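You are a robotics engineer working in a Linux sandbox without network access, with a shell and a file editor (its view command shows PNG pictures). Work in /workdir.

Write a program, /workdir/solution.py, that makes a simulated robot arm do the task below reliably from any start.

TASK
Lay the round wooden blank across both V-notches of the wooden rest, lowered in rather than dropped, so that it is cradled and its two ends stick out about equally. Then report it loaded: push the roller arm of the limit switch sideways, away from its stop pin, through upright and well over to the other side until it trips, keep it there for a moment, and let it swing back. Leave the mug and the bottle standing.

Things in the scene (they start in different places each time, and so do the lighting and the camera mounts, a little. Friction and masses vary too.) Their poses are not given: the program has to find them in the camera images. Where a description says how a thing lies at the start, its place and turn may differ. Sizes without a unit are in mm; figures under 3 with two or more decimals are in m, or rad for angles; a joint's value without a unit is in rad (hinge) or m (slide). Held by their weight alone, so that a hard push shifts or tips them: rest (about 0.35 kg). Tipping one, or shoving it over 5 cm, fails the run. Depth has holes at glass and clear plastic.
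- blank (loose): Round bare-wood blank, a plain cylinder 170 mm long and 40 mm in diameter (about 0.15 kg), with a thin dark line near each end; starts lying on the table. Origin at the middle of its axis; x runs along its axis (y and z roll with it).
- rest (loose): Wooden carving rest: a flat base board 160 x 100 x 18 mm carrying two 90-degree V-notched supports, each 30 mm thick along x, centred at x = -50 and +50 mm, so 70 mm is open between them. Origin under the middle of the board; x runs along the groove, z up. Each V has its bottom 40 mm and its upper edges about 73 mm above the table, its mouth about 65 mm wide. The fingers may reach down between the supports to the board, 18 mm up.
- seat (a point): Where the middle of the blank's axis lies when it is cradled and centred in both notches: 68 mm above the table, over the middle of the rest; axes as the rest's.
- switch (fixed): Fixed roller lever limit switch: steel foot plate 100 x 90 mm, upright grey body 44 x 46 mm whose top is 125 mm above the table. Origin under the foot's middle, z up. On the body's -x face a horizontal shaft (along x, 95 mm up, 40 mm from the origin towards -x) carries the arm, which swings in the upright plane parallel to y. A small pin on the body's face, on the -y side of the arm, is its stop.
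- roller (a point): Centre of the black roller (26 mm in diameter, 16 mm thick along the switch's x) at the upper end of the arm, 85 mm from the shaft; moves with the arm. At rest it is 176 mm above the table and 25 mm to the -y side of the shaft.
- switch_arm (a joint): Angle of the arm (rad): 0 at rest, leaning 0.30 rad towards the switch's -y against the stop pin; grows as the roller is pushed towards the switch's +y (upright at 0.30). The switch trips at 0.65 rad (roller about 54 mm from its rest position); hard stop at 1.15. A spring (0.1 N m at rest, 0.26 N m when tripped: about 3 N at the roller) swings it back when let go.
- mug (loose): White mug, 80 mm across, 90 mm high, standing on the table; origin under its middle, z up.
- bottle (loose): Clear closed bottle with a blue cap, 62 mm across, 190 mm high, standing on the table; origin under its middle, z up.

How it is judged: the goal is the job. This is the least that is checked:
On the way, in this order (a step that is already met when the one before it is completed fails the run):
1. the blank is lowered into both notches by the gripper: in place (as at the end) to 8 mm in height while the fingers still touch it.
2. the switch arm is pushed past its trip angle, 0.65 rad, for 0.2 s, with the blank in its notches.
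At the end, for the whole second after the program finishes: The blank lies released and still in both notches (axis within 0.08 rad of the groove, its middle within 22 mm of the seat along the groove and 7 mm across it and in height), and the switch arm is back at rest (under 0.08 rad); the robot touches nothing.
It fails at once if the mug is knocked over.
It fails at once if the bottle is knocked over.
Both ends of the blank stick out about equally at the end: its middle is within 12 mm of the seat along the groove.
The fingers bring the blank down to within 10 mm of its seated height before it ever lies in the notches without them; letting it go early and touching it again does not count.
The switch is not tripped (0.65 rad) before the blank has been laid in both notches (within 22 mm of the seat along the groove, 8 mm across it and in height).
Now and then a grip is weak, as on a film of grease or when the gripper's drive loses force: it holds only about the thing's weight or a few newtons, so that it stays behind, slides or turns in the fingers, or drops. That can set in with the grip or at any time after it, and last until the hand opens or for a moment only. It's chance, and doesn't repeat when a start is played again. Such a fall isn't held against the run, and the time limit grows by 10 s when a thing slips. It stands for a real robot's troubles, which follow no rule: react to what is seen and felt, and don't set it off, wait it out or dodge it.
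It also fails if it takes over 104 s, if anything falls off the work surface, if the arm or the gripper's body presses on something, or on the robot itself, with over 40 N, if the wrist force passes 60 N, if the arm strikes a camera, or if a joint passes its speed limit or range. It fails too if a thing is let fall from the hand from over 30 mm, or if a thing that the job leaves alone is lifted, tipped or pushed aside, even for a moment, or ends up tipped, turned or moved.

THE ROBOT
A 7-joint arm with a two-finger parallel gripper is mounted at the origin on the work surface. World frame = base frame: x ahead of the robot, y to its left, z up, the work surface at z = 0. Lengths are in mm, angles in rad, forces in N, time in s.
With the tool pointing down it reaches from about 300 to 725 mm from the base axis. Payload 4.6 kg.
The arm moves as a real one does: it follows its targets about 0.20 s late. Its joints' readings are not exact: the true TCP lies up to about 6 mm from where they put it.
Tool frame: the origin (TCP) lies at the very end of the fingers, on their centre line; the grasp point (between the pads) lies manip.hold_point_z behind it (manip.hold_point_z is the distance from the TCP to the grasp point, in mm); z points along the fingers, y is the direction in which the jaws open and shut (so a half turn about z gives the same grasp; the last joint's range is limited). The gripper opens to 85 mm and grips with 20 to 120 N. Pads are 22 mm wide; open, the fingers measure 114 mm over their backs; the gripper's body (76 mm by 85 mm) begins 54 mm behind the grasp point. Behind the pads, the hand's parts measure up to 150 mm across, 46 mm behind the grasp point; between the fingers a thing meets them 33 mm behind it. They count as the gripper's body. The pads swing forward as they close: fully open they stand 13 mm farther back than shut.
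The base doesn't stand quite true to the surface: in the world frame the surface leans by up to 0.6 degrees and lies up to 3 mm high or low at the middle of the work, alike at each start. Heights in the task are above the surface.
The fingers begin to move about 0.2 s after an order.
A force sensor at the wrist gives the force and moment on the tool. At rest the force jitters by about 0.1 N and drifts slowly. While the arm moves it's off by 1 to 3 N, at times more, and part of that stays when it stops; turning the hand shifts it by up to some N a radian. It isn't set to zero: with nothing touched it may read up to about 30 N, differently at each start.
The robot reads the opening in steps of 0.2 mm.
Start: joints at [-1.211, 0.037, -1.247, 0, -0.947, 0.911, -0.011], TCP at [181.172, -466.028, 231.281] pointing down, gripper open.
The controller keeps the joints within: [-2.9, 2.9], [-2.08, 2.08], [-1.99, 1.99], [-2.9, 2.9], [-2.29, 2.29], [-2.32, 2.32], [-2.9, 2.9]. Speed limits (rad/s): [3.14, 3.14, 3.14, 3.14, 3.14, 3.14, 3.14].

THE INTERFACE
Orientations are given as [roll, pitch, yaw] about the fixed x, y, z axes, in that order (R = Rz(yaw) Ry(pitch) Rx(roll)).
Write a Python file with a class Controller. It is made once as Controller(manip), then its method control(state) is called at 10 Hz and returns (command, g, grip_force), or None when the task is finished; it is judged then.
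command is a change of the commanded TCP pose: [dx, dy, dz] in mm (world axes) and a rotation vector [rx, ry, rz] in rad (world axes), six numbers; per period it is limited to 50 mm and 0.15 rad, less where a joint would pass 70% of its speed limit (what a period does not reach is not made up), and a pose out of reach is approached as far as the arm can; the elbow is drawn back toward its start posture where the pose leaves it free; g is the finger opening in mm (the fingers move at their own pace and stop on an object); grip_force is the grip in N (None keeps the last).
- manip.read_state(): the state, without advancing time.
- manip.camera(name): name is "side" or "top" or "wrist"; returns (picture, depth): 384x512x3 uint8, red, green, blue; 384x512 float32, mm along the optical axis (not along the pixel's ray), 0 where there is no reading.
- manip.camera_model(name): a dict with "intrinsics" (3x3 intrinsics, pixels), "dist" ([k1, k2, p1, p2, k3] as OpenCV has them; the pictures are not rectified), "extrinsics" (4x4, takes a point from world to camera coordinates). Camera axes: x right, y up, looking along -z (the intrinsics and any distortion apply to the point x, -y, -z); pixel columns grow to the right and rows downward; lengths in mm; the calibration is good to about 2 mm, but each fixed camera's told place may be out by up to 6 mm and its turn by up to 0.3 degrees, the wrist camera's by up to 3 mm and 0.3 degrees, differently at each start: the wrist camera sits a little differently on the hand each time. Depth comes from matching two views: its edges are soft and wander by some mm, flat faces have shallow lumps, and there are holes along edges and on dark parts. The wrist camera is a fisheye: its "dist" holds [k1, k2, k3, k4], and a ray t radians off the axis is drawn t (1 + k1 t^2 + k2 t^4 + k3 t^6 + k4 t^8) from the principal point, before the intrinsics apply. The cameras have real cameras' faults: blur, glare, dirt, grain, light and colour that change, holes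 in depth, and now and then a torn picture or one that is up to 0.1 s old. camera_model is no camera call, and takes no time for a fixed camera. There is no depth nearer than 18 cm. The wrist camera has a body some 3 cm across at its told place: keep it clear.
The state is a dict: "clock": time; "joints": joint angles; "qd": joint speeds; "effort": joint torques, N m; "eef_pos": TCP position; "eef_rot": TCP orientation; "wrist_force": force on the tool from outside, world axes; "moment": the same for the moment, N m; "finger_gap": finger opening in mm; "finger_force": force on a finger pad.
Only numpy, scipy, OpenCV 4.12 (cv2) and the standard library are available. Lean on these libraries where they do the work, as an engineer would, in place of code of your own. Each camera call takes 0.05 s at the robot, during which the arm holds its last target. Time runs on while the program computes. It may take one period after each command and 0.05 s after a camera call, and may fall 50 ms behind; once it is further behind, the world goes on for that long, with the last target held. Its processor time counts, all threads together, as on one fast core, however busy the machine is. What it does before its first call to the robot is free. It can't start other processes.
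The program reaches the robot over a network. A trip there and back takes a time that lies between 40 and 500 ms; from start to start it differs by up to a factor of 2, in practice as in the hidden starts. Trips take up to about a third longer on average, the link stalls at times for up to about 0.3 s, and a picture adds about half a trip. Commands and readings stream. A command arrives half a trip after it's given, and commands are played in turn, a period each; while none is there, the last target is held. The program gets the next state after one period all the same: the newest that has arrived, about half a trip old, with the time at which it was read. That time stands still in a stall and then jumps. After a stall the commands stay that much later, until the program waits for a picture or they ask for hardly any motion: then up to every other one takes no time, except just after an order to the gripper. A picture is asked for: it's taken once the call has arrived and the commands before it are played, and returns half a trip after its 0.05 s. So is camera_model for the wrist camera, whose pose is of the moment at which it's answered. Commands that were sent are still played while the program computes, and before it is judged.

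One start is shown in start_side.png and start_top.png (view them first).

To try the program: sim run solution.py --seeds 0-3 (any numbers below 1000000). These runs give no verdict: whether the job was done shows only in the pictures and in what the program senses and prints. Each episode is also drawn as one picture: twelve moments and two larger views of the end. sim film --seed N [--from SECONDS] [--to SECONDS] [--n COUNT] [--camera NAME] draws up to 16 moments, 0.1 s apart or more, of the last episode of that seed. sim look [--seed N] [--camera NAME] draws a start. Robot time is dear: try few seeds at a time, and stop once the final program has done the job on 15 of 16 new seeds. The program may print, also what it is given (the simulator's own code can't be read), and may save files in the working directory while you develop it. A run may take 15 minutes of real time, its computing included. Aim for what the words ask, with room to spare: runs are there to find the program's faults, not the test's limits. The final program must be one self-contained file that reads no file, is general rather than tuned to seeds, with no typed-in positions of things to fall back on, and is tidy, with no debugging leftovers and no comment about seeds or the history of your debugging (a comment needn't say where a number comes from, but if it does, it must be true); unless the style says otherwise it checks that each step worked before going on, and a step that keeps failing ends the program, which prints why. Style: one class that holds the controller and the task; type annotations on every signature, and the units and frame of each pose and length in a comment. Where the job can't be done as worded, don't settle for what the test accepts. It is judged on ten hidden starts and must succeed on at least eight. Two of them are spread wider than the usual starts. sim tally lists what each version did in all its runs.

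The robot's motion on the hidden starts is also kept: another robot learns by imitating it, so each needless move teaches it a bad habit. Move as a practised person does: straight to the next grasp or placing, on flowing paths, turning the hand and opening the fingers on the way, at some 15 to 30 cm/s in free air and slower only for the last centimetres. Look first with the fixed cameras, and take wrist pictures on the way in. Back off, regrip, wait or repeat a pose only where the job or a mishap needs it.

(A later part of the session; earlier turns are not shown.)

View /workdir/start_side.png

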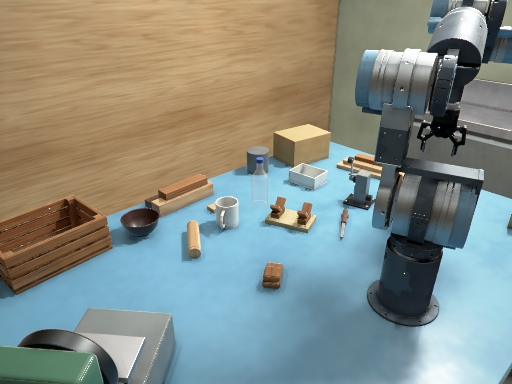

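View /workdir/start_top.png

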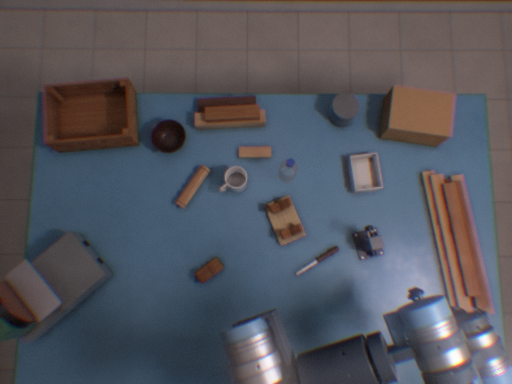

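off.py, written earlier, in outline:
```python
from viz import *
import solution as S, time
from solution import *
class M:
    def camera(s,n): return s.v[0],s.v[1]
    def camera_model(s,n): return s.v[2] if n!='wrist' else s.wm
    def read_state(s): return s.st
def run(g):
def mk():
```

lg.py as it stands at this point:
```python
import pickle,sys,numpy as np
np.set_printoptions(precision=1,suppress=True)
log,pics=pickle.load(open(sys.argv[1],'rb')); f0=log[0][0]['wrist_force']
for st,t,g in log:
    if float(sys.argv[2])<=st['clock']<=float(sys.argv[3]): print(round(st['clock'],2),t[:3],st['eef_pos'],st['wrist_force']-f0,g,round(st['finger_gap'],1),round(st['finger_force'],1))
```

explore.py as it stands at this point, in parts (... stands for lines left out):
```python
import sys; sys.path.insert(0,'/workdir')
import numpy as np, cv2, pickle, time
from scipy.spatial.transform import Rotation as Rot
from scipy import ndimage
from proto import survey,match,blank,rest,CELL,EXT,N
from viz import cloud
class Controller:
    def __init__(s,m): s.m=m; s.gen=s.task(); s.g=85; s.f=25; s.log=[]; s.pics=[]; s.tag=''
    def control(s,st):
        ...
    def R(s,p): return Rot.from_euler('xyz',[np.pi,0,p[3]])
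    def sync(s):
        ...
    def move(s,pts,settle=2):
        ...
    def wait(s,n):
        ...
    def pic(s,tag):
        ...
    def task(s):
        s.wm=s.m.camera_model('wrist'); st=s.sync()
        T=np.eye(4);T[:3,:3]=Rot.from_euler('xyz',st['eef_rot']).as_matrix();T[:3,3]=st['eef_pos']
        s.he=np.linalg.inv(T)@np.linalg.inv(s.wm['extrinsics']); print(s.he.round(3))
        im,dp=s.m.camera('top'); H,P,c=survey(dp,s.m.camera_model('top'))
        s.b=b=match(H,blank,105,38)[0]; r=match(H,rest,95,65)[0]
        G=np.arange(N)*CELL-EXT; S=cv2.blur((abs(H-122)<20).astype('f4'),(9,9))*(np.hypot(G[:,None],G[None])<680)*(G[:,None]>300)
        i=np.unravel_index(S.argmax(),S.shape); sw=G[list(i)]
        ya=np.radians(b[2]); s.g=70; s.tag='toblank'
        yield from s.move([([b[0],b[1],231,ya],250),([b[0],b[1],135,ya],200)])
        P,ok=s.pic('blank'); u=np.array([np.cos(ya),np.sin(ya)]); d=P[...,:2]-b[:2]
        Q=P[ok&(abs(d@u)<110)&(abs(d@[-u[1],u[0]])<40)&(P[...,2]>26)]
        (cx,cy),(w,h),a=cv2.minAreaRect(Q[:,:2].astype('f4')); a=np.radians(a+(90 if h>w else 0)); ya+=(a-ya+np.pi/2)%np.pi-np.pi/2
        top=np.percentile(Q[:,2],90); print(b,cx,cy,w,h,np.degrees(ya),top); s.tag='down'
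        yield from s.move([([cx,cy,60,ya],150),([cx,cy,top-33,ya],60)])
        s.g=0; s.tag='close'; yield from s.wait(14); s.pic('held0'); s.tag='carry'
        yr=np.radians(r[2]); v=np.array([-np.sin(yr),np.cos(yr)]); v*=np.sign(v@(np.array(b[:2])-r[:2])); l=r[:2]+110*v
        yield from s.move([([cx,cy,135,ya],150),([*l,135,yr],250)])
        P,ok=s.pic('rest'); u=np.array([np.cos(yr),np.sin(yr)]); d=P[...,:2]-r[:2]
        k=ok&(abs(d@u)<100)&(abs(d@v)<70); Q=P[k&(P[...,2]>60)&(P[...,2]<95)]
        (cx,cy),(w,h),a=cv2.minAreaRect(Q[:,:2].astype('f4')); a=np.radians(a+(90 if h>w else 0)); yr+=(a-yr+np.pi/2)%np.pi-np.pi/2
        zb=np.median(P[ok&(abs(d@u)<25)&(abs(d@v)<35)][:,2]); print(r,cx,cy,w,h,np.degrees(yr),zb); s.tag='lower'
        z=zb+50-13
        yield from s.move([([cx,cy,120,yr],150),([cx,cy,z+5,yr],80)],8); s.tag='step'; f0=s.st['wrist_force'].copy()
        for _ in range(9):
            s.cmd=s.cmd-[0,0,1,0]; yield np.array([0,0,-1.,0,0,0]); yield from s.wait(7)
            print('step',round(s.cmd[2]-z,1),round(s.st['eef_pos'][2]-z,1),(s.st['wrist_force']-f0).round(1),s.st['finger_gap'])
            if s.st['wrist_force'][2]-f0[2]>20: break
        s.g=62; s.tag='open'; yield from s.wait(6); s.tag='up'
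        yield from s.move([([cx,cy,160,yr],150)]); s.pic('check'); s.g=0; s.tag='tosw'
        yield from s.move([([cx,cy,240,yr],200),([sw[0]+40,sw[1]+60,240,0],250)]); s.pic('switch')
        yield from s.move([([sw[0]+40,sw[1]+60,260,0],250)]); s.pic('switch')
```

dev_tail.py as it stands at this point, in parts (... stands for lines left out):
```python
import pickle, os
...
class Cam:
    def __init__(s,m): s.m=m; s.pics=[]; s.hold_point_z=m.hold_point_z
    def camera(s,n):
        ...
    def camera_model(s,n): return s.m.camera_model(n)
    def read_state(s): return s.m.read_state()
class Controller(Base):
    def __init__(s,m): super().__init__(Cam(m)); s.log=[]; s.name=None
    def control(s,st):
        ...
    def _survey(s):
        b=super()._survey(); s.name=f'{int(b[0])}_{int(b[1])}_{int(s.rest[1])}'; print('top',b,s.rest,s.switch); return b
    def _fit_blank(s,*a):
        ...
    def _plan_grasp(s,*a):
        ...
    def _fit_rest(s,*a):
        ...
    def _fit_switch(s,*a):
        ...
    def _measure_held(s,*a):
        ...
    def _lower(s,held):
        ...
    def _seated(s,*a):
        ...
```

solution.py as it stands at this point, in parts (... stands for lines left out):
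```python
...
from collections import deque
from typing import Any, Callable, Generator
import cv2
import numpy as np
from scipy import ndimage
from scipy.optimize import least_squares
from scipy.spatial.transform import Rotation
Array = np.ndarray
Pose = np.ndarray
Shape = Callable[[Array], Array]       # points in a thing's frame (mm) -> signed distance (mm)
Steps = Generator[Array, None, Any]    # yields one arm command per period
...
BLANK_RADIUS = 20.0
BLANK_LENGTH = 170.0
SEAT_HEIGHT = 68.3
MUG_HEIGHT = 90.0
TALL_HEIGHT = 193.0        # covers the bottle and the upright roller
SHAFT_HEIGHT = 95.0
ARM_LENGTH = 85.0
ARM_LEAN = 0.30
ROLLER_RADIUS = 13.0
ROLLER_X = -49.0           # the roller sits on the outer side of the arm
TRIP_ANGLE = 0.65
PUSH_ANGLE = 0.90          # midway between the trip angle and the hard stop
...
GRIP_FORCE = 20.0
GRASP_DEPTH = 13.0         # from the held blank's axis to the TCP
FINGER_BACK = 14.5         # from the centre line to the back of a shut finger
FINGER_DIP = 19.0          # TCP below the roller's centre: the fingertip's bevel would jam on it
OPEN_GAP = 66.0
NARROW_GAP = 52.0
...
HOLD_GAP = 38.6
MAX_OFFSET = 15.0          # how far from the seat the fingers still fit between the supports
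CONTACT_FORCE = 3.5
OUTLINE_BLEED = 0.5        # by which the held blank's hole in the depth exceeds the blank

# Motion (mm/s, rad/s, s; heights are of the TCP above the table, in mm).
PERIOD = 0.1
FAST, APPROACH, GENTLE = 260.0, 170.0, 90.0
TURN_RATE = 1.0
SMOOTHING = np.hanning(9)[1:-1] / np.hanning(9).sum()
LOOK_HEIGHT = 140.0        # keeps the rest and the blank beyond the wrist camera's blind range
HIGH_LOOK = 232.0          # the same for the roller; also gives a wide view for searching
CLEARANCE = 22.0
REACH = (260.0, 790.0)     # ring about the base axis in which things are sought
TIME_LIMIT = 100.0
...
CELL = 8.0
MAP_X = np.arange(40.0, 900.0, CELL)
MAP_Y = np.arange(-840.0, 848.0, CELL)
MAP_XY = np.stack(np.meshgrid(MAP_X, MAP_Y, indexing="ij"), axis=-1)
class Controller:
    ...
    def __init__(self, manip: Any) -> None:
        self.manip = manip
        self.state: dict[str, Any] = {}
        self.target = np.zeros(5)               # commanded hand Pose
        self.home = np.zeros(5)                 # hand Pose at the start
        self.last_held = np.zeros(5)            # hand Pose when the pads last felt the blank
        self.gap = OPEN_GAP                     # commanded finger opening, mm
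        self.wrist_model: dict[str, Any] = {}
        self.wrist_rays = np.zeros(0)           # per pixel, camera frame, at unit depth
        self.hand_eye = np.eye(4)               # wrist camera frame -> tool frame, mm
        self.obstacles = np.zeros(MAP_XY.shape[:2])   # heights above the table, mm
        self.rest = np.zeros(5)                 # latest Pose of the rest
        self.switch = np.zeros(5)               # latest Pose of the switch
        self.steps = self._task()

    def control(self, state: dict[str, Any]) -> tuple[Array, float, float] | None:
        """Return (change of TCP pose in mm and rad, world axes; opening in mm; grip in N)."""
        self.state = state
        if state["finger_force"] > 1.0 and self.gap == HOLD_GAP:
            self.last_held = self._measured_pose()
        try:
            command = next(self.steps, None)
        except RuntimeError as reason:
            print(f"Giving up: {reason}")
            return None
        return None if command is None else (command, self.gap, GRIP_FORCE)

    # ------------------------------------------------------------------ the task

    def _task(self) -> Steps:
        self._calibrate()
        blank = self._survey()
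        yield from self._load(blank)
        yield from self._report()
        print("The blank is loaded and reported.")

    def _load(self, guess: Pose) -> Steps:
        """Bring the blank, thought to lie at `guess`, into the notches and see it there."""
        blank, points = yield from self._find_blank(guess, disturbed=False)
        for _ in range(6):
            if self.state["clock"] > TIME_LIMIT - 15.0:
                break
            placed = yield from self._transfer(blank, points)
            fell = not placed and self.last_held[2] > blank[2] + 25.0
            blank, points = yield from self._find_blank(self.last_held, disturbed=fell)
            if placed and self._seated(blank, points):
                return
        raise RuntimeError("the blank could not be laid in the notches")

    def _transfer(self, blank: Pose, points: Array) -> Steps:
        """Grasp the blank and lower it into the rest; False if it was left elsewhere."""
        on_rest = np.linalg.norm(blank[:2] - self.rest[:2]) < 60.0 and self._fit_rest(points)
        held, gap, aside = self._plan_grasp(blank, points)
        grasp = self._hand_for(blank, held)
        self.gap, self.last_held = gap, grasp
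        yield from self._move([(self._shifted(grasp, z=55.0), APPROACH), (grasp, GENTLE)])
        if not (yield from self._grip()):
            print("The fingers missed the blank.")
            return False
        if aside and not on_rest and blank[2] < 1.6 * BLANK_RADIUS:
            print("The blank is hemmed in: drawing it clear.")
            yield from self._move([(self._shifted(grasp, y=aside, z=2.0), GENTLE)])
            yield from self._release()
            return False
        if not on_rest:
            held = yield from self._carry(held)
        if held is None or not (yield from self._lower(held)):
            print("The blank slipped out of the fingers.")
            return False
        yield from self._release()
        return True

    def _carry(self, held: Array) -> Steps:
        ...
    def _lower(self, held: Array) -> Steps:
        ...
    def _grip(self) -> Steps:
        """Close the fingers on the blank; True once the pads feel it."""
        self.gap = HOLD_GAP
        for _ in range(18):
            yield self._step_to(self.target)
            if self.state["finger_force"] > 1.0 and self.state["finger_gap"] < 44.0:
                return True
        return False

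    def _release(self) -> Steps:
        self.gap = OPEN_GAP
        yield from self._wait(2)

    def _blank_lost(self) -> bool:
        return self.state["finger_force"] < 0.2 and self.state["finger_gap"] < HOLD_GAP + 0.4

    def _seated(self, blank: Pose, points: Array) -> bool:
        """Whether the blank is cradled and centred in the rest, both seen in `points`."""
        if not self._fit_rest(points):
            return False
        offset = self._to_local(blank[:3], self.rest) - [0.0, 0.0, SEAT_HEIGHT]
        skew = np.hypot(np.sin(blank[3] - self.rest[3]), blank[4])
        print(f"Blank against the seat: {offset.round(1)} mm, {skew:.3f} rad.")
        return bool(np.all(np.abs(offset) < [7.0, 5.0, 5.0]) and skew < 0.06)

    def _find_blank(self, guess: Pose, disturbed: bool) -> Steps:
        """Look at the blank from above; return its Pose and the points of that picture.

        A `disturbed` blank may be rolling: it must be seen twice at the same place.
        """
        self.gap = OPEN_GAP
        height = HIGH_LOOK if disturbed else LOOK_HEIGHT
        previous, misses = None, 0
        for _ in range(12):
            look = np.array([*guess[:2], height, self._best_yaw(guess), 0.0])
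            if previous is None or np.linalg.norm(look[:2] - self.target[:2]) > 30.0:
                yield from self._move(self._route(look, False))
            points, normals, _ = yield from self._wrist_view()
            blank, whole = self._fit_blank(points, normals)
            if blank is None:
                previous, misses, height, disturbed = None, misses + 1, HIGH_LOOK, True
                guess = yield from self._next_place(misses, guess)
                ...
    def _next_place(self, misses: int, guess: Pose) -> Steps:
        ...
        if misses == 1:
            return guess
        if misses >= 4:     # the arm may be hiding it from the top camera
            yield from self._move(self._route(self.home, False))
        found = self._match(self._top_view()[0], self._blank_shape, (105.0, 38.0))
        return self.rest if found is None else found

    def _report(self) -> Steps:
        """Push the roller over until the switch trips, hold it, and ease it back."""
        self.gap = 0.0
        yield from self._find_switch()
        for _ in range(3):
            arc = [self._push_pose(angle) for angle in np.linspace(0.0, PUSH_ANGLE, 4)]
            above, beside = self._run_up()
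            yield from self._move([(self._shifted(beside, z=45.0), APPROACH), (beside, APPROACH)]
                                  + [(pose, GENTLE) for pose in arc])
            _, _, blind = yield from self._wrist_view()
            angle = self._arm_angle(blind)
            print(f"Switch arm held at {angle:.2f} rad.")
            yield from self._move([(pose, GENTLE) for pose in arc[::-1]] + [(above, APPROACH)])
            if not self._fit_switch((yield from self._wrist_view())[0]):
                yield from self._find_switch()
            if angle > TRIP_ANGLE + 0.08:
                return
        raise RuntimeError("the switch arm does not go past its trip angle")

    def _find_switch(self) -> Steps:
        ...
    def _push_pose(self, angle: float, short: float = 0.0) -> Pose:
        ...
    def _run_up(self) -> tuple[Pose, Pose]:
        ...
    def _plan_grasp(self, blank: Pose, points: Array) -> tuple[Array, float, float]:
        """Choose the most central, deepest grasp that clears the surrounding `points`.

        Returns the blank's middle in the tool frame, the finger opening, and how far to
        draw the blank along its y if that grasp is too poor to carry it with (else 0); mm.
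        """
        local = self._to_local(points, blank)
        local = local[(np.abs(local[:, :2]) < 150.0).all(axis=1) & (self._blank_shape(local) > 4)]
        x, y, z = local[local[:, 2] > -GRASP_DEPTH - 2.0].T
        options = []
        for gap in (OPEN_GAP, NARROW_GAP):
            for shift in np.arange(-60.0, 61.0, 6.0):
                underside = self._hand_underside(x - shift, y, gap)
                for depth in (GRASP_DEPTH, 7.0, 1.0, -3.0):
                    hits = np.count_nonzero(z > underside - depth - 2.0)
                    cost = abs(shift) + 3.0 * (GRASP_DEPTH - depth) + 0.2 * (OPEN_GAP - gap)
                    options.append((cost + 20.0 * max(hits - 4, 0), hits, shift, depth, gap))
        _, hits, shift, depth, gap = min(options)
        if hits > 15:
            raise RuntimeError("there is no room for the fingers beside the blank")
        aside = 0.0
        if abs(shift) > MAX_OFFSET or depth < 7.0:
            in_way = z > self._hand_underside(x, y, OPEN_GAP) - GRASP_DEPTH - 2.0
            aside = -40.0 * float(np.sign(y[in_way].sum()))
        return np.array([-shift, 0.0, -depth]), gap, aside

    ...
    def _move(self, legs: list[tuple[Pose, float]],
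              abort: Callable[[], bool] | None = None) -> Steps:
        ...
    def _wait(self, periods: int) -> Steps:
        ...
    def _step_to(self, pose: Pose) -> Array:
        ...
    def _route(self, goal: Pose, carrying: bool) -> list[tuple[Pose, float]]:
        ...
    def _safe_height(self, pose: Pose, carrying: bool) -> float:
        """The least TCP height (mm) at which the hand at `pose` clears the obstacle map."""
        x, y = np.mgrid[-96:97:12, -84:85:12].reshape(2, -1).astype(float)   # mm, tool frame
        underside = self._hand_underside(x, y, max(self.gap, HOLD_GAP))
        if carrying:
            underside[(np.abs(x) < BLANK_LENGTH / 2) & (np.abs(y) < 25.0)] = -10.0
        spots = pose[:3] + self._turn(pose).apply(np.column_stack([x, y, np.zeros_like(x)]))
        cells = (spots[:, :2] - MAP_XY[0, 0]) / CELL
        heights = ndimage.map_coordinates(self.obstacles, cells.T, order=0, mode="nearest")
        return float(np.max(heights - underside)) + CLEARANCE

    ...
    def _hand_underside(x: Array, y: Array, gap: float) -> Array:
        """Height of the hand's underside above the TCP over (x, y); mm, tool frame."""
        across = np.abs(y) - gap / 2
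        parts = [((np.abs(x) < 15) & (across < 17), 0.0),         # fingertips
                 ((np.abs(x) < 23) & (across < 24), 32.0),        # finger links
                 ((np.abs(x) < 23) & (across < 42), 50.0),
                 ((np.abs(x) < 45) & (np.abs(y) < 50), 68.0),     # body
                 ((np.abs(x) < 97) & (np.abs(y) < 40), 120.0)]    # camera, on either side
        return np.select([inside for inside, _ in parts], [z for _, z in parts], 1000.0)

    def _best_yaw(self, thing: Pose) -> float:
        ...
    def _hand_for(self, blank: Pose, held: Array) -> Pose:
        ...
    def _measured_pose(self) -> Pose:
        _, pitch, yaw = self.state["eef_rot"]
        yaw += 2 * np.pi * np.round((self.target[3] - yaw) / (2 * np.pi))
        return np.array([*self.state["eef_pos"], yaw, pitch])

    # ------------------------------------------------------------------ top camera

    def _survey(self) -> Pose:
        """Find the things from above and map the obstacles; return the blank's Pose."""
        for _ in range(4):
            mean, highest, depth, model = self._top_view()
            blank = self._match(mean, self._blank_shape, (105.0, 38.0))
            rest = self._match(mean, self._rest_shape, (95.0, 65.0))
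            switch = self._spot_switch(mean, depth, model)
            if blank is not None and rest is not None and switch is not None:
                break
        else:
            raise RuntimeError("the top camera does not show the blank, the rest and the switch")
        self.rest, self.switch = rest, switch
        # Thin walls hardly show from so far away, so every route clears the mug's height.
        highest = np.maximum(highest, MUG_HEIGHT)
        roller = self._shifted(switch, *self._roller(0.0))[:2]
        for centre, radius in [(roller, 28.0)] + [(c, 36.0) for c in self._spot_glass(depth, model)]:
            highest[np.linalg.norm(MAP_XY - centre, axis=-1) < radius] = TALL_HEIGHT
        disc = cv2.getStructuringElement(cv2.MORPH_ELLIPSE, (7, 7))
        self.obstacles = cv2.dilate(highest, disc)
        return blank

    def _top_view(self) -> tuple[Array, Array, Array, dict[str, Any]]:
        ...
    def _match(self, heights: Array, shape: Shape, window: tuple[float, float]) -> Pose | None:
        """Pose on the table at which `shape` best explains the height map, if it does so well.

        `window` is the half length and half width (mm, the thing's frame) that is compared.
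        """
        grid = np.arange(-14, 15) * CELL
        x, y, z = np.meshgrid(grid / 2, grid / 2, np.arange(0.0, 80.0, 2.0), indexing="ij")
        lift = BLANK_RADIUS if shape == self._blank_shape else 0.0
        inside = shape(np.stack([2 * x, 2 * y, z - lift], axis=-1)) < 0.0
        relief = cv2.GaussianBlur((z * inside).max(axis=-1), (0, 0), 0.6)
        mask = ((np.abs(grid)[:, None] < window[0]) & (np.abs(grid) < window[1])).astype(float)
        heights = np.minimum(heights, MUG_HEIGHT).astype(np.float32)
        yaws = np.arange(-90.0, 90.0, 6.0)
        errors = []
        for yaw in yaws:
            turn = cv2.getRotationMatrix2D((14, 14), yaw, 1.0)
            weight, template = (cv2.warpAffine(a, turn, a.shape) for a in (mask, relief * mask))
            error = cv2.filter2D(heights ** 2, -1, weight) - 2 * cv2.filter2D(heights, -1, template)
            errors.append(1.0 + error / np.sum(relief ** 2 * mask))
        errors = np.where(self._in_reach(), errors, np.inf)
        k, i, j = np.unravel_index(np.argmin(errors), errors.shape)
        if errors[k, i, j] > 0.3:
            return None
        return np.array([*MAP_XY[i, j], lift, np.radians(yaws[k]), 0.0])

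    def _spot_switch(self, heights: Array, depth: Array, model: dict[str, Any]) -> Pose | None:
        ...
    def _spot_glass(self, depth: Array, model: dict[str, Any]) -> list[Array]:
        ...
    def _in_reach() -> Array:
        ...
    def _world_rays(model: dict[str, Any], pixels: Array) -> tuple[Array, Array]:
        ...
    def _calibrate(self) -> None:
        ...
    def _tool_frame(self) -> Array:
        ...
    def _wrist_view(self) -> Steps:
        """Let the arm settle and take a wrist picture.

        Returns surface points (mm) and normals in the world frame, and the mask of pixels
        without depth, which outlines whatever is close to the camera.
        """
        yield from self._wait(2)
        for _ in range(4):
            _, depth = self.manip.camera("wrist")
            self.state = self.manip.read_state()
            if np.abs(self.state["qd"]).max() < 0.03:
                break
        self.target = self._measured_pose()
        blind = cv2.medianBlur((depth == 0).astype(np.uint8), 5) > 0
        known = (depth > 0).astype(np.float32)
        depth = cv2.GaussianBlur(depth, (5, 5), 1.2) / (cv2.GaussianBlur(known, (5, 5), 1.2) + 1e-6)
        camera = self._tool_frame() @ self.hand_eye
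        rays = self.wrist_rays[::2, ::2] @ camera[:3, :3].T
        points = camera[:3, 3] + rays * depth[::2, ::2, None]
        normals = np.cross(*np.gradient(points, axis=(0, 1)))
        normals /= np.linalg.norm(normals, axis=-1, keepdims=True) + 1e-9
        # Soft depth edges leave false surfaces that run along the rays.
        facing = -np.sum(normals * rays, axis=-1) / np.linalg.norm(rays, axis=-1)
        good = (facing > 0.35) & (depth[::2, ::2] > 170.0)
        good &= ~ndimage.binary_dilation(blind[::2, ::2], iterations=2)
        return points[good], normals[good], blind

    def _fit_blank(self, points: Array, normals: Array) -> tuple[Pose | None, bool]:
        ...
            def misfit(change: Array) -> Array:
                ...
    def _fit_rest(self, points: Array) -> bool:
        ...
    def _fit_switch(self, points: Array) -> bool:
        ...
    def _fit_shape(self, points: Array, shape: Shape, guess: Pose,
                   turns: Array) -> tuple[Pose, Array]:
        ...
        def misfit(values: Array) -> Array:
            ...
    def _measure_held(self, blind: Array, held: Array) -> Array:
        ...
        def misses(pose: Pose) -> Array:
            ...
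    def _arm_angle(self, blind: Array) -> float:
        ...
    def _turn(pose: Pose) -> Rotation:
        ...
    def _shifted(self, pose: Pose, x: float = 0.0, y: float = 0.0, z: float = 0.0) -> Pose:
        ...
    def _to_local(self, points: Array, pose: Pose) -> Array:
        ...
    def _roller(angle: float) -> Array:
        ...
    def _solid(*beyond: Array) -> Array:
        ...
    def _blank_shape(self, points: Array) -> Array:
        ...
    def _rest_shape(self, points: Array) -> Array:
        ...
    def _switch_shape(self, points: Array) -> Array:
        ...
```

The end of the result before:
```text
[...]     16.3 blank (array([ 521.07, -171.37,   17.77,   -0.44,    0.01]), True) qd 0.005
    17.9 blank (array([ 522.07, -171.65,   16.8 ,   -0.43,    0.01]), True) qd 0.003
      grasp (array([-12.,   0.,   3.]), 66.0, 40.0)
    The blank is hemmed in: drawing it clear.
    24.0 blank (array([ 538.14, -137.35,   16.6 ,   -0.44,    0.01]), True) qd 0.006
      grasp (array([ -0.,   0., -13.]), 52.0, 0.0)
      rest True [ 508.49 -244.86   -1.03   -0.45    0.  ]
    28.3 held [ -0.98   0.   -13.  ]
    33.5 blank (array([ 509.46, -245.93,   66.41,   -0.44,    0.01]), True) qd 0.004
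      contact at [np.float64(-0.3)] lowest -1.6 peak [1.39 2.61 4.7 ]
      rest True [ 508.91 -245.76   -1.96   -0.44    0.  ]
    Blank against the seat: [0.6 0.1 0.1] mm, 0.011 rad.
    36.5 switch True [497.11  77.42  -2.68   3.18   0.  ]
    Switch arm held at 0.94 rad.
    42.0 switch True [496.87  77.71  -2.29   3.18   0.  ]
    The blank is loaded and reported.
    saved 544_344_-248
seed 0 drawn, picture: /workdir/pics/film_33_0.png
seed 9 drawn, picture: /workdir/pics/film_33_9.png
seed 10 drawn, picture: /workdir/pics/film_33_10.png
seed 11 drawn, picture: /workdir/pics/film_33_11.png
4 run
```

```bash
cd /workdir; cat > o5.py <<'E'
from off import *
import sys
c,m=mk(); A=[]
def px(P):
    V=np.linalg.inv(c._tool_frame()@c.hand_eye); q=(np.array(P)@V[:3,:3].T+V[:3,3])*[1,-1,-1]
    return ((cv2.fisheye.projectPoints(q[None],np.zeros(3),np.zeros(3),m.wm['intrinsics'],m.wm['dist'])[0][0]+.5)*3).astype(np.int32)
for f in sys.argv[1:]:
    log,pics=pickle.load(open(f,'rb'))
    n,im,dp,st,_=[p for p in pics if p[0]=='wrist' and p[3]['finger_gap']>50][-1]
    m.v=(im,dp); m.st=st; P,N,bl=run(c._wrist_view()); b,_=c._fit_blank(P,N); c.rest=b*[1,1,0,1,0]; c._seated(b,P)
    I=cv2.resize(im[...,::-1],None,fx=3,fy=3,interpolation=2)
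    for e in (-85,85): cv2.polylines(I,[px([c._shifted(b,e,20*np.cos(a),20*np.sin(a))[:3] for a in np.linspace(0,np.pi,15)])],False,(0,255,0))
    for e in (-65,-35,35,65):
      for s in(-1,1): cv2.polylines(I,[px([c._shifted(c.rest,e,s*y,z)[:3] for y,z in ((25,65),(32.5,72.5),(39.6,65.4))])],False,(255,255,0))
    cv2.polylines(I,[px([c._shifted(c.rest,x,y,18)[:3] for x,y in ((60,-50),(80,-50),(80,0),(80,50),(60,50))])],False,(255,255,0))
    A.append(I[100:1050,560:1080])
cv2.imwrite('a.png',np.hstack(A))
E
python3 o5.py data/r472_-176_-64.pkl data/r472_-360_8.pkl data/r488_216_56.pkl data/r544_344_-248.pkl;  python3 lg.py data/r472_-360*.pkl 16.5 18.6
```

View /workdir/a.png

```text
Blank against the seat: [ 2.9  0.2 -0.5] mm, 0.013 rad.
Blank against the seat: [ 2.9  0.2 -0.5] mm, 0.009 rad.
Blank against the seat: [ 3.8 -0.2 -0.1] mm, 0.008 rad.
Blank against the seat: [0.5 0.1 0.1] mm, 0.011 rad.
16.57 [480.3 258.  158.9] [496.9 263.1 220.9] [-1.1  0.3  0.2] 0.0 0.0 0.0
16.69 [474.4 253.  158.1] [494.7 264.3 208.9] [-1.3  0.5 -0.4] 0.0 0.0 0.0
16.8 [467.8 247.3 159. ] [492.5 265.2 195. ] [-1.7  0.1  0.3] 0.0 0.0 0.0
16.9 [461.1 241.5 160. ] [490.3 265.1 182.1] [-1.6 -0.1 -0.6] 0.0 0.0 0.0
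16.96 [454.3 235.7 160.5] [488.7 264.4 175.5] [-1.7 -0.1 -1.2] 0.0 0.0 0.0
17.09 [447.6 229.9 160.2] [483.7 261.5 164.8] [-1.3 -0.3 -0.8] 0.0 0.0 0.0
17.18 [441.  224.2 159. ] [479.9 258.4 161.4] [-1.3  0.4 -0.1] 0.0 0.0 0.0
17.3 [434.5 218.6 156.9] [473.  252.2 159.8] [-1.2 -1.  -0.3] 0.0 0.0 0.0
17.4 [428.5 213.4 154.2] [467.4 247.1 160.2] [0.8 2.  2.3] 0.0 -0.0 1.4
17.49 [423.4 209.  151.5] [461.6 242.1 160.7] [0.3 1.6 2.6] 0.0 -0.0 1.4
17.59 [419.8 205.9 149.3] [454.9 236.3 160.6] [0.7 1.5 2.1] 0.0 -0.0 1.4
17.68 [417.7 204.1 147.9] [448.7 231.  160.1] [0.8 1.4 2.3] 0.0 -0.0 1.4
17.8 [416.8 203.3 147.4] [441.  224.3 158.6] [0.6 1.9 2. ] 0.0 -0.0 1.4
17.89 [416.6 203.2 147.3] [435.1 219.3 156.7] [0.3 1.9 2.1] 0.0 -0.0 1.5
17.98 [416.6 203.2 147.3] [429.8 214.7 154.5] [1.  2.4 2.4] 0.0 -0.0 1.5
18.08 [416.6 203.2 147.3] [424.8 210.5 152. ] [0.4 1.6 2.4] 0.0 -0.0 1.5
18.2 [417.  203.8 147.4] [420.7 206.9 149.7] [0.3 2.2 2.4] 0.0 -0.0 1.6
```

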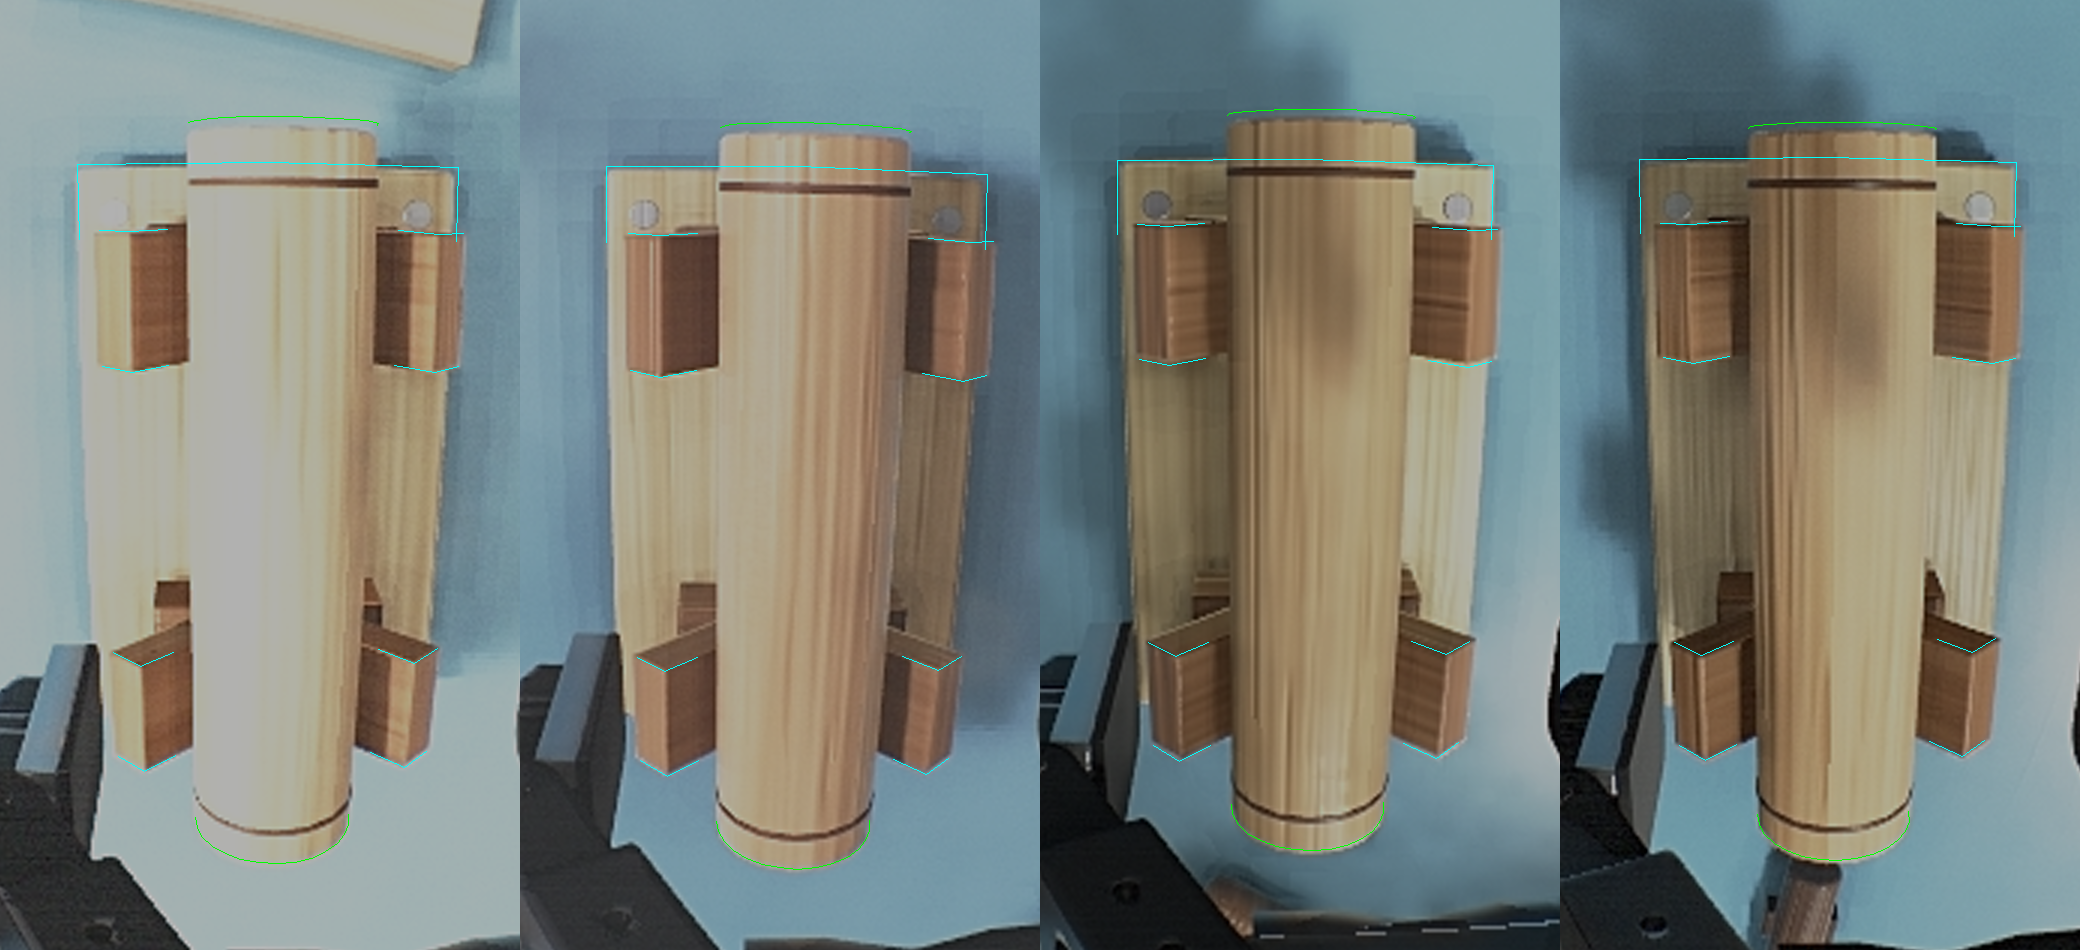

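```bash
cd /workdir; python3 - <<'E'
s=open('solution.py').read()
def rep(a,b):
    global s
    assert s.count(a)==1,a
    s=s.replace(a,b)
i=s.index("        self.gap = OPEN_GAP\n        height = HIGH_LOOK if"); j=s.index("    def _report(")
s=s[:i]+'''        self.gap = OPEN_GAP
        previous, misses, wide = None, 0, disturbed
        for _ in range(14):
            height = HIGH_LOOK if wide else max(LOOK_HEIGHT, guess[2] + 100.0)
            look = np.array([*guess[:2], height, self._best_yaw(guess), 0.0])
            if previous is None or np.linalg.norm(look[:2] - self.target[:2]) > 30.0:
                yield from self._move(self._route(look, False))
            points, normals, _ = yield from self._wrist_view()
            blank, whole = self._fit_blank(points, normals)
            near = blank is not None and np.linalg.norm(blank[:2] - self.target[:2]) < 50.0
            if blank is None or (near and not whole and not wide):
                previous, misses, wide = None, misses + 1, misses > 0
                if wide:
                    guess = yield from self._next_place(misses, guess)
                continue
            still = previous is not None and np.linalg.norm(blank[:3] - previous[:3]) < 3.0
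            if whole and near and (still or not disturbed):
                return blank, points
            guess, previous, wide = blank, blank if whole else None, False
        raise RuntimeError("the blank cannot be located")

    def _next_place(self, misses: int, guess: Pose) -> Steps:
        """The Pose at which to seek the blank after `misses` fruitless wrist pictures."""
        if misses > 5:
            raise RuntimeError("the blank is nowhere within reach")
        if misses > 3:     # the arm may be hiding it from the top camera
            yield from self._move(self._route(self.home, False))
        found = self._match(self._top_view()[0], self._blank_shape, (105.0, 38.0))
        if found is not None:
            return found
        return guess if misses == 2 else self.rest

'''+s[j:]
rep("previous, misses, wide = None, misses + 1, misses > 0","previous, misses, wide = None, misses + 1, wide or misses > 0")
rep("                if wide:\n","                if misses > 1:\n")
rep("        blank = self._survey()\n","        blank = yield from self._survey()\n")
rep("def _survey(self) -> Pose:","def _survey(self) -> Steps:")
rep('''        for _ in range(4):
            mean, highest, depth''','''        for attempt in range(5):
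            if attempt == 2:     # the arm may be hiding something: swing it farther out
                swing = np.copysign(0.4, self.home[1])
                place = Rotation.from_euler("z", swing).apply(self.home[:3])
                self.home = np.array([*place, self.home[3] + swing, 0.0])
                yield from self._move([(self.home, FAST)])
            mean, highest, depth''')
rep('''        for centre, radius in [(roller, 28.0)] + [(c, 36.0) for c in self._spot_glass(depth, model)]:
''','''        self.glass = self._spot_glass(depth, model)
        for centre, radius in [(roller, 28.0)] + [(spot, 36.0) for spot in self.glass]:
''')
rep('''        self.rest = np.zeros(5) ''','''        self.glass: list[Array] = []            # (x, y) of what depth cannot see, mm
        self.rest = np.zeros(5) ''')
rep('''        local = self._to_local(points, blank)
        local = local[''','''        ring = np.linspace(0.0, 2 * np.pi, 200)
        bottle = np.column_stack([26.0 * np.cos(ring), 26.0 * np.sin(ring), np.full(200, 160.0)])
        points = np.vstack([points] + [bottle + [*spot, 0.0] for spot in self.glass])
        local = self._to_local(points, blank)
        local = local[''')
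rep("np.arange(-60.0, 61.0, 6.0)","np.arange(-72.0, 73.0, 6.0)")
rep("if hits > 15:","if hits > 25:")
rep("((np.abs(x) < 97) & (np.abs(y) < 40), 120.0)]    # camera, on either side","((np.abs(x - 48) < 49) & (np.abs(y - 8) < 30), 120.0)]   # camera and bracket")
rep('''above the TCP over (x, y); mm, tool frame."""''','''above the TCP over (x, y); mm, the hand Pose's frame."""''')
rep("astype(float)   # mm, tool frame","astype(float)   # mm, about the TCP")
rep("for _ in range(6):\n            if self.state","for _ in range(9):\n            if self.state")
rep('''        for _ in range(18):
            yield self._step_to(self.target)
''','''        for _ in range(25):
            yield self._step_to(self.target)
            if self._blank_lost():
                break
''')
rep("(self._shifted(grasp, z=55.0), APPROACH), (grasp, GENTLE)","(self._shifted(grasp, z=60.0), APPROACH),\n                               (self._shifted(grasp, z=25.0), APPROACH), (grasp, GENTLE)")
rep("[(pose, GENTLE) for pose in arc[::-1]] + [(above, APPROACH)]","[(pose, APPROACH) for pose in arc[::-1] + [above]]")
rep("FAST, APPROACH, GENTLE = 260.0, 170.0, 90.0","FAST, APPROACH, GENTLE = 250.0, 180.0, 90.0")
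open('solution.py','w').write(s)
d=open('dev_tail.py').read().replace("b=super()._survey()","b=yield from super()._survey()")
open('dev_tail.py','w').write(d)
E
cat > o6.py <<'E'
from off import *
src=open('solution.py').read().replace("        if errors[k, i, j] > 0.3:","        e=errors.min(0); e[np.linalg.norm(MAP_XY-MAP_XY[i,j],axis=-1)<90]=9; print(round(errors[k,i,j],2),round(e.min(),2),end='   ')\n        if errors[k, i, j] > 0.3:")
ns={}; exec(src,ns); import off; off.Controller=ns['Controller']
c,m=mk()
for f in sorted(glob.glob('data/g*')):
    for v in pickle.load(open(f,'rb'))['top'][:2]: m.v=v; run(c._survey())
    print()
E
python3 o6.py; (cat solution.py dev_tail.py inj_tail.py; echo "RANGE=(0.9,1.9)") > inj.py; sim run inj.py --seeds 12-15
```

```text
0.1 0.25   0.19 0.39   0.1 0.36   0.17 0.4   
0.13 0.48   0.14 0.45   0.14 0.48   0.15 0.52   
0.1 0.47   0.15 0.49   0.11 0.4   0.14 0.51   
0.11 0.42   0.15 0.52   0.13 0.47   0.17 0.56   
0.13 0.35   0.18 0.51   0.13 0.35   0.19 0.52   
0.11 0.37   0.18 0.53   0.12 0.43   0.18 0.5   
0.14 0.43   0.12 0.37   0.14 0.4   0.14 0.41   
0.15 0.41   0.15 0.46   0.13 0.41   0.11 0.48   
0.13 0.37   0.17 0.48   0.13 0.37   0.14 0.43   
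0.1 0.42   0.14 0.51   0.11 0.45   0.16 0.46   
0.13 0.38   0.13 0.51   0.16 0.39   0.19 0.57   
0.13 0.37   0.14 0.48   0.11 0.38   0.16 0.47   
0.14 0.43   0.16 0.52   0.13 0.44   0.18 0.54   
0.13 0.46   0.15 0.57   0.13 0.35   0.13 0.55   
0.12 0.43   0.19 0.49   0.14 0.43   0.2 0.49   
0.12 0.49   0.16 0.51   0.13 0.46   0.16 0.47   
seed 12: ran (37.75 s, 0.65 s of it while the program computed)
  peaks (forces smoothed over 0.04 s; joint_speed as a share of its limit): {'wrist_N': 19.09, 'joint_speed': 0.23}
  printed:
    top [ 592.   -168.     20.     -0.21    0.  ] [472.    88.     0.    -0.42   0.  ] [400.   448.     0.    -3.04   0.  ]
    4.3 blank (array([ 587.07, -170.  ,   20.19,   -0.18,    0.01]), True) qd 0.005
      grasp (array([ -0.,   0., -13.]), 66.0, 0.0)
    INJECT 7.9 [483.59 -75.29 132.41  -0.32   0.  ]
    The blank slipped out of the fingers.
    11.4 blank (array([511.65, -28.89,  21.54,  -0.33,   0.01]), False) qd 0.008
    13.2 blank (array([490.89, -21.57,  20.3 ,  -0.34,   0.01]), True) qd 0.006
    13.8 blank (array([491.69, -22.4 ,  20.89,  -0.34,   0.01]), True) qd 0.003
      grasp (array([-30.,   0., -13.]), 66.0, -40.0)
    The blank is hemmed in: drawing it clear.
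    19.3 blank (array([478.78, -59.27,  21.82,  -0.34,   0.01]), True) qd 0.006
      grasp (array([ -0.,   0., -13.]), 66.0, 0.0)
      rest True [461.98  86.25   0.89  -0.46   0.  ]
    23.9 held [ -2.19   0.   -13.  ]
    27.9 blank (array([463.96,  85.88,  69.82,  -0.46,   0.01]), True) qd 0.007
      contact at [np.float64(1.3)] lowest 0.2 peak [-5.82 -1.83 20.07]
      rest True [463.69  86.04   1.9   -0.46   0.  ]
    Blank against the seat: [ 0.3 -0.  -0.4] mm, 0.008 rad.
    31.2 switch True [393.35 442.23   0.15  -3.06   0.  ]
    Switch arm held at 0.92 rad.
    36.3 switch True [393.41 441.33   0.74  -3.05   0.  ]
    The blank is loaded and reported.
    saved 592_-168_88
seed 13: ran (33.8 s, 0.32 s of it while the program computed)
  peaks (forces smoothed over 0.04 s; joint_speed as a share of its limit): {'wrist_N': 10.5, 'joint_speed': 0.29}
  printed:
    top [ 440.   -232.     20.     -0.21    0.  ] [576.    48.     0.    -0.63   0.  ] [584.   352.     0.    -2.54   0.  ]
    3.9 blank (array([ 429.86, -236.08,   19.55,   -0.27,    0.01]), True) qd 0.005
      grasp (array([ -0.,   0., -13.]), 66.0, 0.0)
    INJECT 7.1 [ 442.33 -195.89  123.66   -0.34    0.01]
    The blank slipped out of the fingers.
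    11.4 blank (array([501.74, -82.53,  18.78,  -0.39,   0.01]), True) qd 0.005
    13.4 blank (array([502.72, -82.6 ,  18.86,  -0.39,   0.01]), True) qd 0.005
      grasp (array([ -0.,   0., -13.]), 66.0, 0.0)
      rest True [561.39  48.21  -1.77  -0.6    0.  ]
    18.0 held [ -1.9   0.  -13. ]
    24.1 blank (array([561.92,  45.87,  67.34,  -0.6 ,   0.  ]), True) qd 0.002
      contact at [np.float64(-1.8)] lowest -3.4 peak [0.88 1.22 3.26]
      rest True [560.94  46.48  -0.93  -0.6    0.  ]
    Blank against the seat: [ 1.1  0.  -0. ] mm, 0.004 rad.
    27.2 switch True [575.11 337.33  -2.4   -2.49   0.  ]
    Switch arm held at 0.96 rad.
    32.4 switch True [574.28 336.99  -2.08  -2.51   0.  ]
    The blank is loaded and reported.
    saved 440_-232_48
seed 14: ran (35.69 s, 0.21 s of it while the program computed)
  peaks (forces smoothed over 0.04 s; joint_speed as a share of its limit): {'wrist_N': 14.2, 'joint_speed': 0.2}
  printed:
    top [496.    40.    20.     0.84   0.  ] [ 464.   -400.      0.      0.31    0.  ] [496.   184.     0.     2.31   0.  ]
    5.0 blank (array([501.93,  39.91,  18.69,   0.76,   0.01]), True) qd 0.003
      grasp (array([ -0.,   0., -13.]), 66.0, 0.0)
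    INJECT 9.2 [ 439.88 -190.13  134.19    0.46    0.  ]
    The blank slipped out of the fingers.
    13.0 blank (array([ 453.84, -244.35,   30.62,    0.41,    0.14]), True) qd 0.003
    15.1 blank (array([ 453.01, -245.18,   29.98,    0.41,    0.14]), True) qd 0.002
      grasp (array([ -0.,   0., -13.]), 66.0, 0.0)
      rest True [ 461.44 -402.47   -0.88    0.26    0.  ]
    19.9 held [ -0.23   0.   -13.  ]
    24.8 blank (array([ 462.15, -402.44,   68.65,    0.26,    0.01]), True) qd 0.005
      contact at [np.float64(0.5)] lowest -1.0 peak [-2.09  4.08 11.38]
      rest True [ 462.16 -402.76    0.6     0.26    0.  ]
    Blank against the seat: [ 0.1  0.3 -0.2] mm, 0.009 rad.
    28.7 switch True [495.54 179.16  -0.72   2.31   0.  ]
    Switch arm held at 0.90 rad.
    34.2 switch True [495.66 178.65  -0.1    2.3    0.  ]
    The blank is loaded and reported.
    saved 496_40_-400
seed 15: ran (36.23 s, 0.22 s of it while the program computed)
  peaks (forces smoothed over 0.04 s; joint_speed as a share of its limit): {'wrist_N': 11.52, 'joint_speed': 0.32}
  printed:
    top [464.   224.    20.    -0.73   0.  ] [ 560.   -136.      0.     -0.21    0.  ] [624.   104.     0.    -2.49   0.  ]
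    5.5 blank (array([465.37, 213.54,  20.67,  -0.71,   0.01]), True) qd 0.005
      grasp (array([ -0.,   0., -13.]), 66.0, 0.0)
    INJECT 9.1 [474.21 172.99 133.2   -0.62   0.01]
    The blank slipped out of the fingers.
    13.7 blank (array([466.4 , 131.35,  21.61,  -0.59,   0.01]), True) qd 0.005
    15.6 blank (array([467.58, 129.44,  20.47,  -0.58,   0.01]), True) qd 0.005
      grasp (array([ -0.,   0., -13.]), 66.0, 0.0)
      rest True [ 553.86 -139.27    0.81   -0.19    0.  ]
    20.8 held [ -1.97   0.   -13.  ]
    26.4 blank (array([ 556.41, -137.38,   70.05,   -0.19,    0.02]), True) qd 0.004
      contact at [np.float64(-0.1)] lowest -2.4 peak [-0.5  -1.41  3.51]
      rest True [ 554.25 -137.26    2.07   -0.19    0.  ]
    Blank against the seat: [ 2.1  0.3 -0.3] mm, 0.016 rad.
    29.3 switch True [620.96  92.63   0.59  -2.48   0.  ]
    Switch arm held at 0.86 rad.
    34.7 switch True [620.7   90.89   1.04  -2.45   0.  ]
    The blank is loaded and reported.
    saved 464_224_-136
seed 12 drawn, picture: /workdir/pics/film_37_12.png
seed 13 drawn, picture: /workdir/pics/film_37_13.png
seed 14 drawn, picture: /workdir/pics/film_37_14.png
seed 15 drawn, picture: /workdir/pics/film_37_15.png
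4 run
```

```bash
cd /workdir; sed -i 's/errors\[k, i, j\] > 0.3:/errors[k, i, j] > 0.35:/' solution.py
cat > inj2_tail.py <<'E'
Dev=Controller
class Controller(Dev):
    n=0; first=True; armed=False
    def _measure_held(s,*a):
        r=super()._measure_held(*a)
        if s.first:
            s.first=False
            if MODE=='off': print('INJECT offset'); return r+[14,0,0]
            s.armed=True
        return r
    def control(s,st):
        r=super().control(st)
        if r is None: return r
        if s.armed and (s.n or np.linalg.norm(s.target[:2]-s.rest[:2])<DIST):
            s.n+=1
            if s.n==1: print('INJECT',round(st['clock'],1),s.target)
            if s.n>=2: s.armed=False
            return r[0],max(r[1],41.),r[2]
        return r
E
(cat solution.py dev_tail.py inj2_tail.py; echo "MODE='off'") > inj.py; sim run inj.py --seeds 16;  (cat solution.py dev_tail.py inj2_tail.py; echo "MODE='drop';DIST=85") > inj.py; sim run inj.py --seeds 17-18; (cat solution.py dev_tail.py inj2_tail.py; echo "MODE='drop';DIST=45") > inj.py; sim run inj.py --seeds 19
```

```text
seed 16: ran (32.02 s, 0.58 s of it while the program computed)
  peaks (forces smoothed over 0.04 s; joint_speed as a share of its limit): {'wrist_N': 30.62, 'joint_speed': 0.22}
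  printed:
    top [512.   120.    20.     0.52   0.  ] [ 408.   -232.      0.      0.52    0.  ] [432.   400.     0.    -2.69   0.  ]
    4.8 blank (array([505.28, 129.39,  19.27,   0.46,   0.01]), True) qd 0.007
      grasp (array([ -0.,   0., -13.]), 66.0, 0.0)
      rest True [ 402.64 -218.63    0.54    0.53    0.  ]
    10.3 held [ -2.06   0.   -13.  ]
    INJECT offset
    14.6 blank (array([ 391.55, -224.96,   70.02,    0.53,    0.01]), True) qd 0.007
      contact at [np.float64(0.8)] lowest -0.2 peak [-1.57  1.96 12.53]
      rest True [ 402.68 -218.45    1.72    0.53    0.  ]
    Blank against the seat: [-12.9  -0.    0. ] mm, 0.012 rad.
      rest True [ 402.76 -218.4     1.73    0.53    0.  ]
      grasp (array([ -0.,   0., -13.]), 66.0, 0.0)
    21.6 blank (array([ 403.04, -217.99,   69.95,    0.53,    0.01]), True) qd 0.008
      contact at [np.float64(0.5)] lowest -1.1 peak [-5.52  1.75 16.92]
      rest True [ 403.29 -217.92    1.8     0.53    0.  ]
    Blank against the seat: [-0.2  0.1 -0.2] mm, 0.010 rad.
    25.7 switch True [424.06 403.89  -0.98  -2.67   0.  ]
    Switch arm held at 0.92 rad.
    30.6 switch True [424.02 403.13  -0.57  -2.66   0.  ]
    The blank is loaded and reported.
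    saved 512_120_-232
seed 16 drawn, picture: /workdir/pics/film_38_16.png
1 run
seed 17: ran (35.93 s, 0.51 s of it while the program computed)
  peaks (forces smoothed over 0.04 s; joint_speed as a share of its limit): {'wrist_N': 13.95, 'joint_speed': 0.31}
  printed:
    top [384.   240.    20.    -0.31   0.  ] [ 440.  -456.     0.     0.1    0. ] [ 448.   -120.      0.     -2.99    0.  ]
    5.1 blank (array([399.85, 225.93,  19.72,  -0.37,   0.  ]), True) qd 0.006
      grasp (array([ -0.,   0., -13.]), 66.0, 0.0)
      rest True [ 444.8  -455.92   -0.12    0.13    0.  ]
    11.7 held [ -1.21   0.   -13.  ]
    INJECT 12.1 [ 424.7  -393.25  132.19    0.11   -0.  ]
    The blank slipped out of the fingers.
    15.6 blank (array([ 391.3 , -208.46,   21.03,   -0.29,    0.01]), True) qd 0.005
    17.7 blank (array([ 390.63, -209.69,   20.38,   -0.29,    0.01]), True) qd 0.009
      grasp (array([ -0.,   0., -13.]), 52.0, 0.0)
      rest True [ 446.1  -460.22    0.13    0.16    0.  ]
    22.2 held [  0.63   0.   -13.  ]
    26.5 blank (array([ 447.3 , -459.75,   69.27,    0.17,    0.01]), True) qd 0.006
      contact at [np.float64(1.0)] lowest -0.3 peak [0.45 2.08 5.06]
      rest True [ 446.13 -459.92    0.92    0.17    0.  ]
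    Blank against the seat: [ 1.2 -0.   0. ] mm, 0.010 rad.
    29.6 switch True [ 455.63 -127.38    0.34   -2.93    0.  ]
    Switch arm held at 0.94 rad.
    34.5 switch True [ 455.51 -127.41    0.66   -2.94    0.  ]
    The blank is loaded and reported.
    saved 384_240_-456
seed 18: ran (42.47 s, 0.38 s of it while the program computed)
  peaks (forces smoothed over 0.04 s; joint_speed as a share of its limit): {'wrist_N': 14.27, 'joint_speed': 0.26}
  printed:
    top [528.   376.    20.    -0.84   0.  ] [ 448. -368.    0.    0.    0.] [552.   -32.     0.    -2.59   0.  ]
    5.7 blank (array([521.58, 366.98,  17.21,  -0.81,   0.  ]), True) qd 0.017
      grasp (array([ -0.,   0., -13.]), 66.0, 0.0)
      rest True [ 441.42 -367.02   -0.95    0.09    0.  ]
    12.7 held [ -0.79   0.   -13.  ]
    INJECT 12.9 [ 431.98 -284.45  135.29    0.02    0.  ]
    The blank slipped out of the fingers.
    16.6 blank (array([ 404.4 , -157.27,   19.7 ,    0.39,    0.01]), True) qd 0.005
    18.4 blank (array([ 404.23, -159.45,   19.29,    0.39,    0.01]), True) qd 0.008
      grasp (array([-36.,   0., -13.]), 66.0, -40.0)
    The blank is hemmed in: drawing it clear.
    24.0 blank (array([ 419.81, -196.7 ,   20.26,    0.4 ,    0.01]), True) qd 0.003
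      grasp (array([ -0.,   0., -13.]), 66.0, 0.0)
      rest True [ 441.19 -375.85   -0.53    0.11    0.  ]
    28.6 held [ -0.68   0.   -13.  ]
    32.8 blank (array([ 442.36, -376.38,   69.9 ,    0.12,    0.01]), True) qd 0.01
      contact at [np.float64(1.3)] lowest -0.0 peak [0.05 1.06 4.04]
      rest True [ 441.39 -376.41    1.2     0.12    0.  ]
    Blank against the seat: [ 1.  -0.1  0.4] mm, 0.011 rad.
    36.0 switch True [544.81 -34.4   -2.08  -2.67   0.  ]
    Switch arm held at 0.97 rad.
    41.0 switch True [544.45 -34.9   -1.5   -2.67   0.  ]
    The blank is loaded and reported.
    saved 528_376_-368
seed 17 drawn, picture: /workdir/pics/film_40_17.png
seed 18 drawn, picture: /workdir/pics/film_40_18.png
2 run
seed 19: ran (38.0 s, 0.36 s of it while the program computed)
  peaks (forces smoothed over 0.04 s; joint_speed as a share of its limit): {'wrist_N': 13.9, 'joint_speed': 0.36}
  printed:
    top [424.   104.    20.    -0.73   0.  ] [ 528. -280.    0.    0.    0.] [544.   328.     0.     3.11   0.  ]
    4.8 blank (array([421.11,  98.19,  18.83,  -0.73,   0.  ]), True) qd 0.007
      grasp (array([ -0.,   0., -13.]), 66.0, 0.0)
      rest True [ 518.11 -279.16   -1.34    0.04    0.  ]
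    10.2 held [  0.03   0.   -13.  ]
    INJECT 10.8 [ 514.42 -238.35  126.62    0.03    0.  ]
    The blank slipped out of the fingers.
    14.3 blank (array([514.82,  82.89,  19.24,  -0.08,   0.  ]), True) qd 0.006
    16.9 blank (array([514.13,  81.6 ,  17.86,  -0.08,   0.01]), True) qd 0.004
      grasp (array([ -0.,   0., -13.]), 66.0, 0.0)
      rest True [ 517.44 -279.57   -1.12    0.04    0.  ]
    22.3 held [ -1.11   0.   -13.  ]
    27.2 blank (array([ 518.64, -278.58,   67.72,    0.03,    0.01]), True) qd 0.005
      contact at [np.float64(0.0)] lowest -1.3 peak [-1.81  2.77 13.22]
      rest True [ 518.63 -278.42   -0.3     0.03    0.  ]
    Blank against the seat: [ 0.  -0.2 -0.3] mm, 0.009 rad.
    31.4 switch True [526.42 320.49  -2.71   3.04   0.  ]
    Switch arm held at 0.90 rad.
    36.5 switch True [527.28 320.42  -2.08   3.02   0.  ]
    The blank is loaded and reported.
    saved 424_104_-280
seed 19 drawn, picture: /workdir/pics/film_41_19.png
1 run
```

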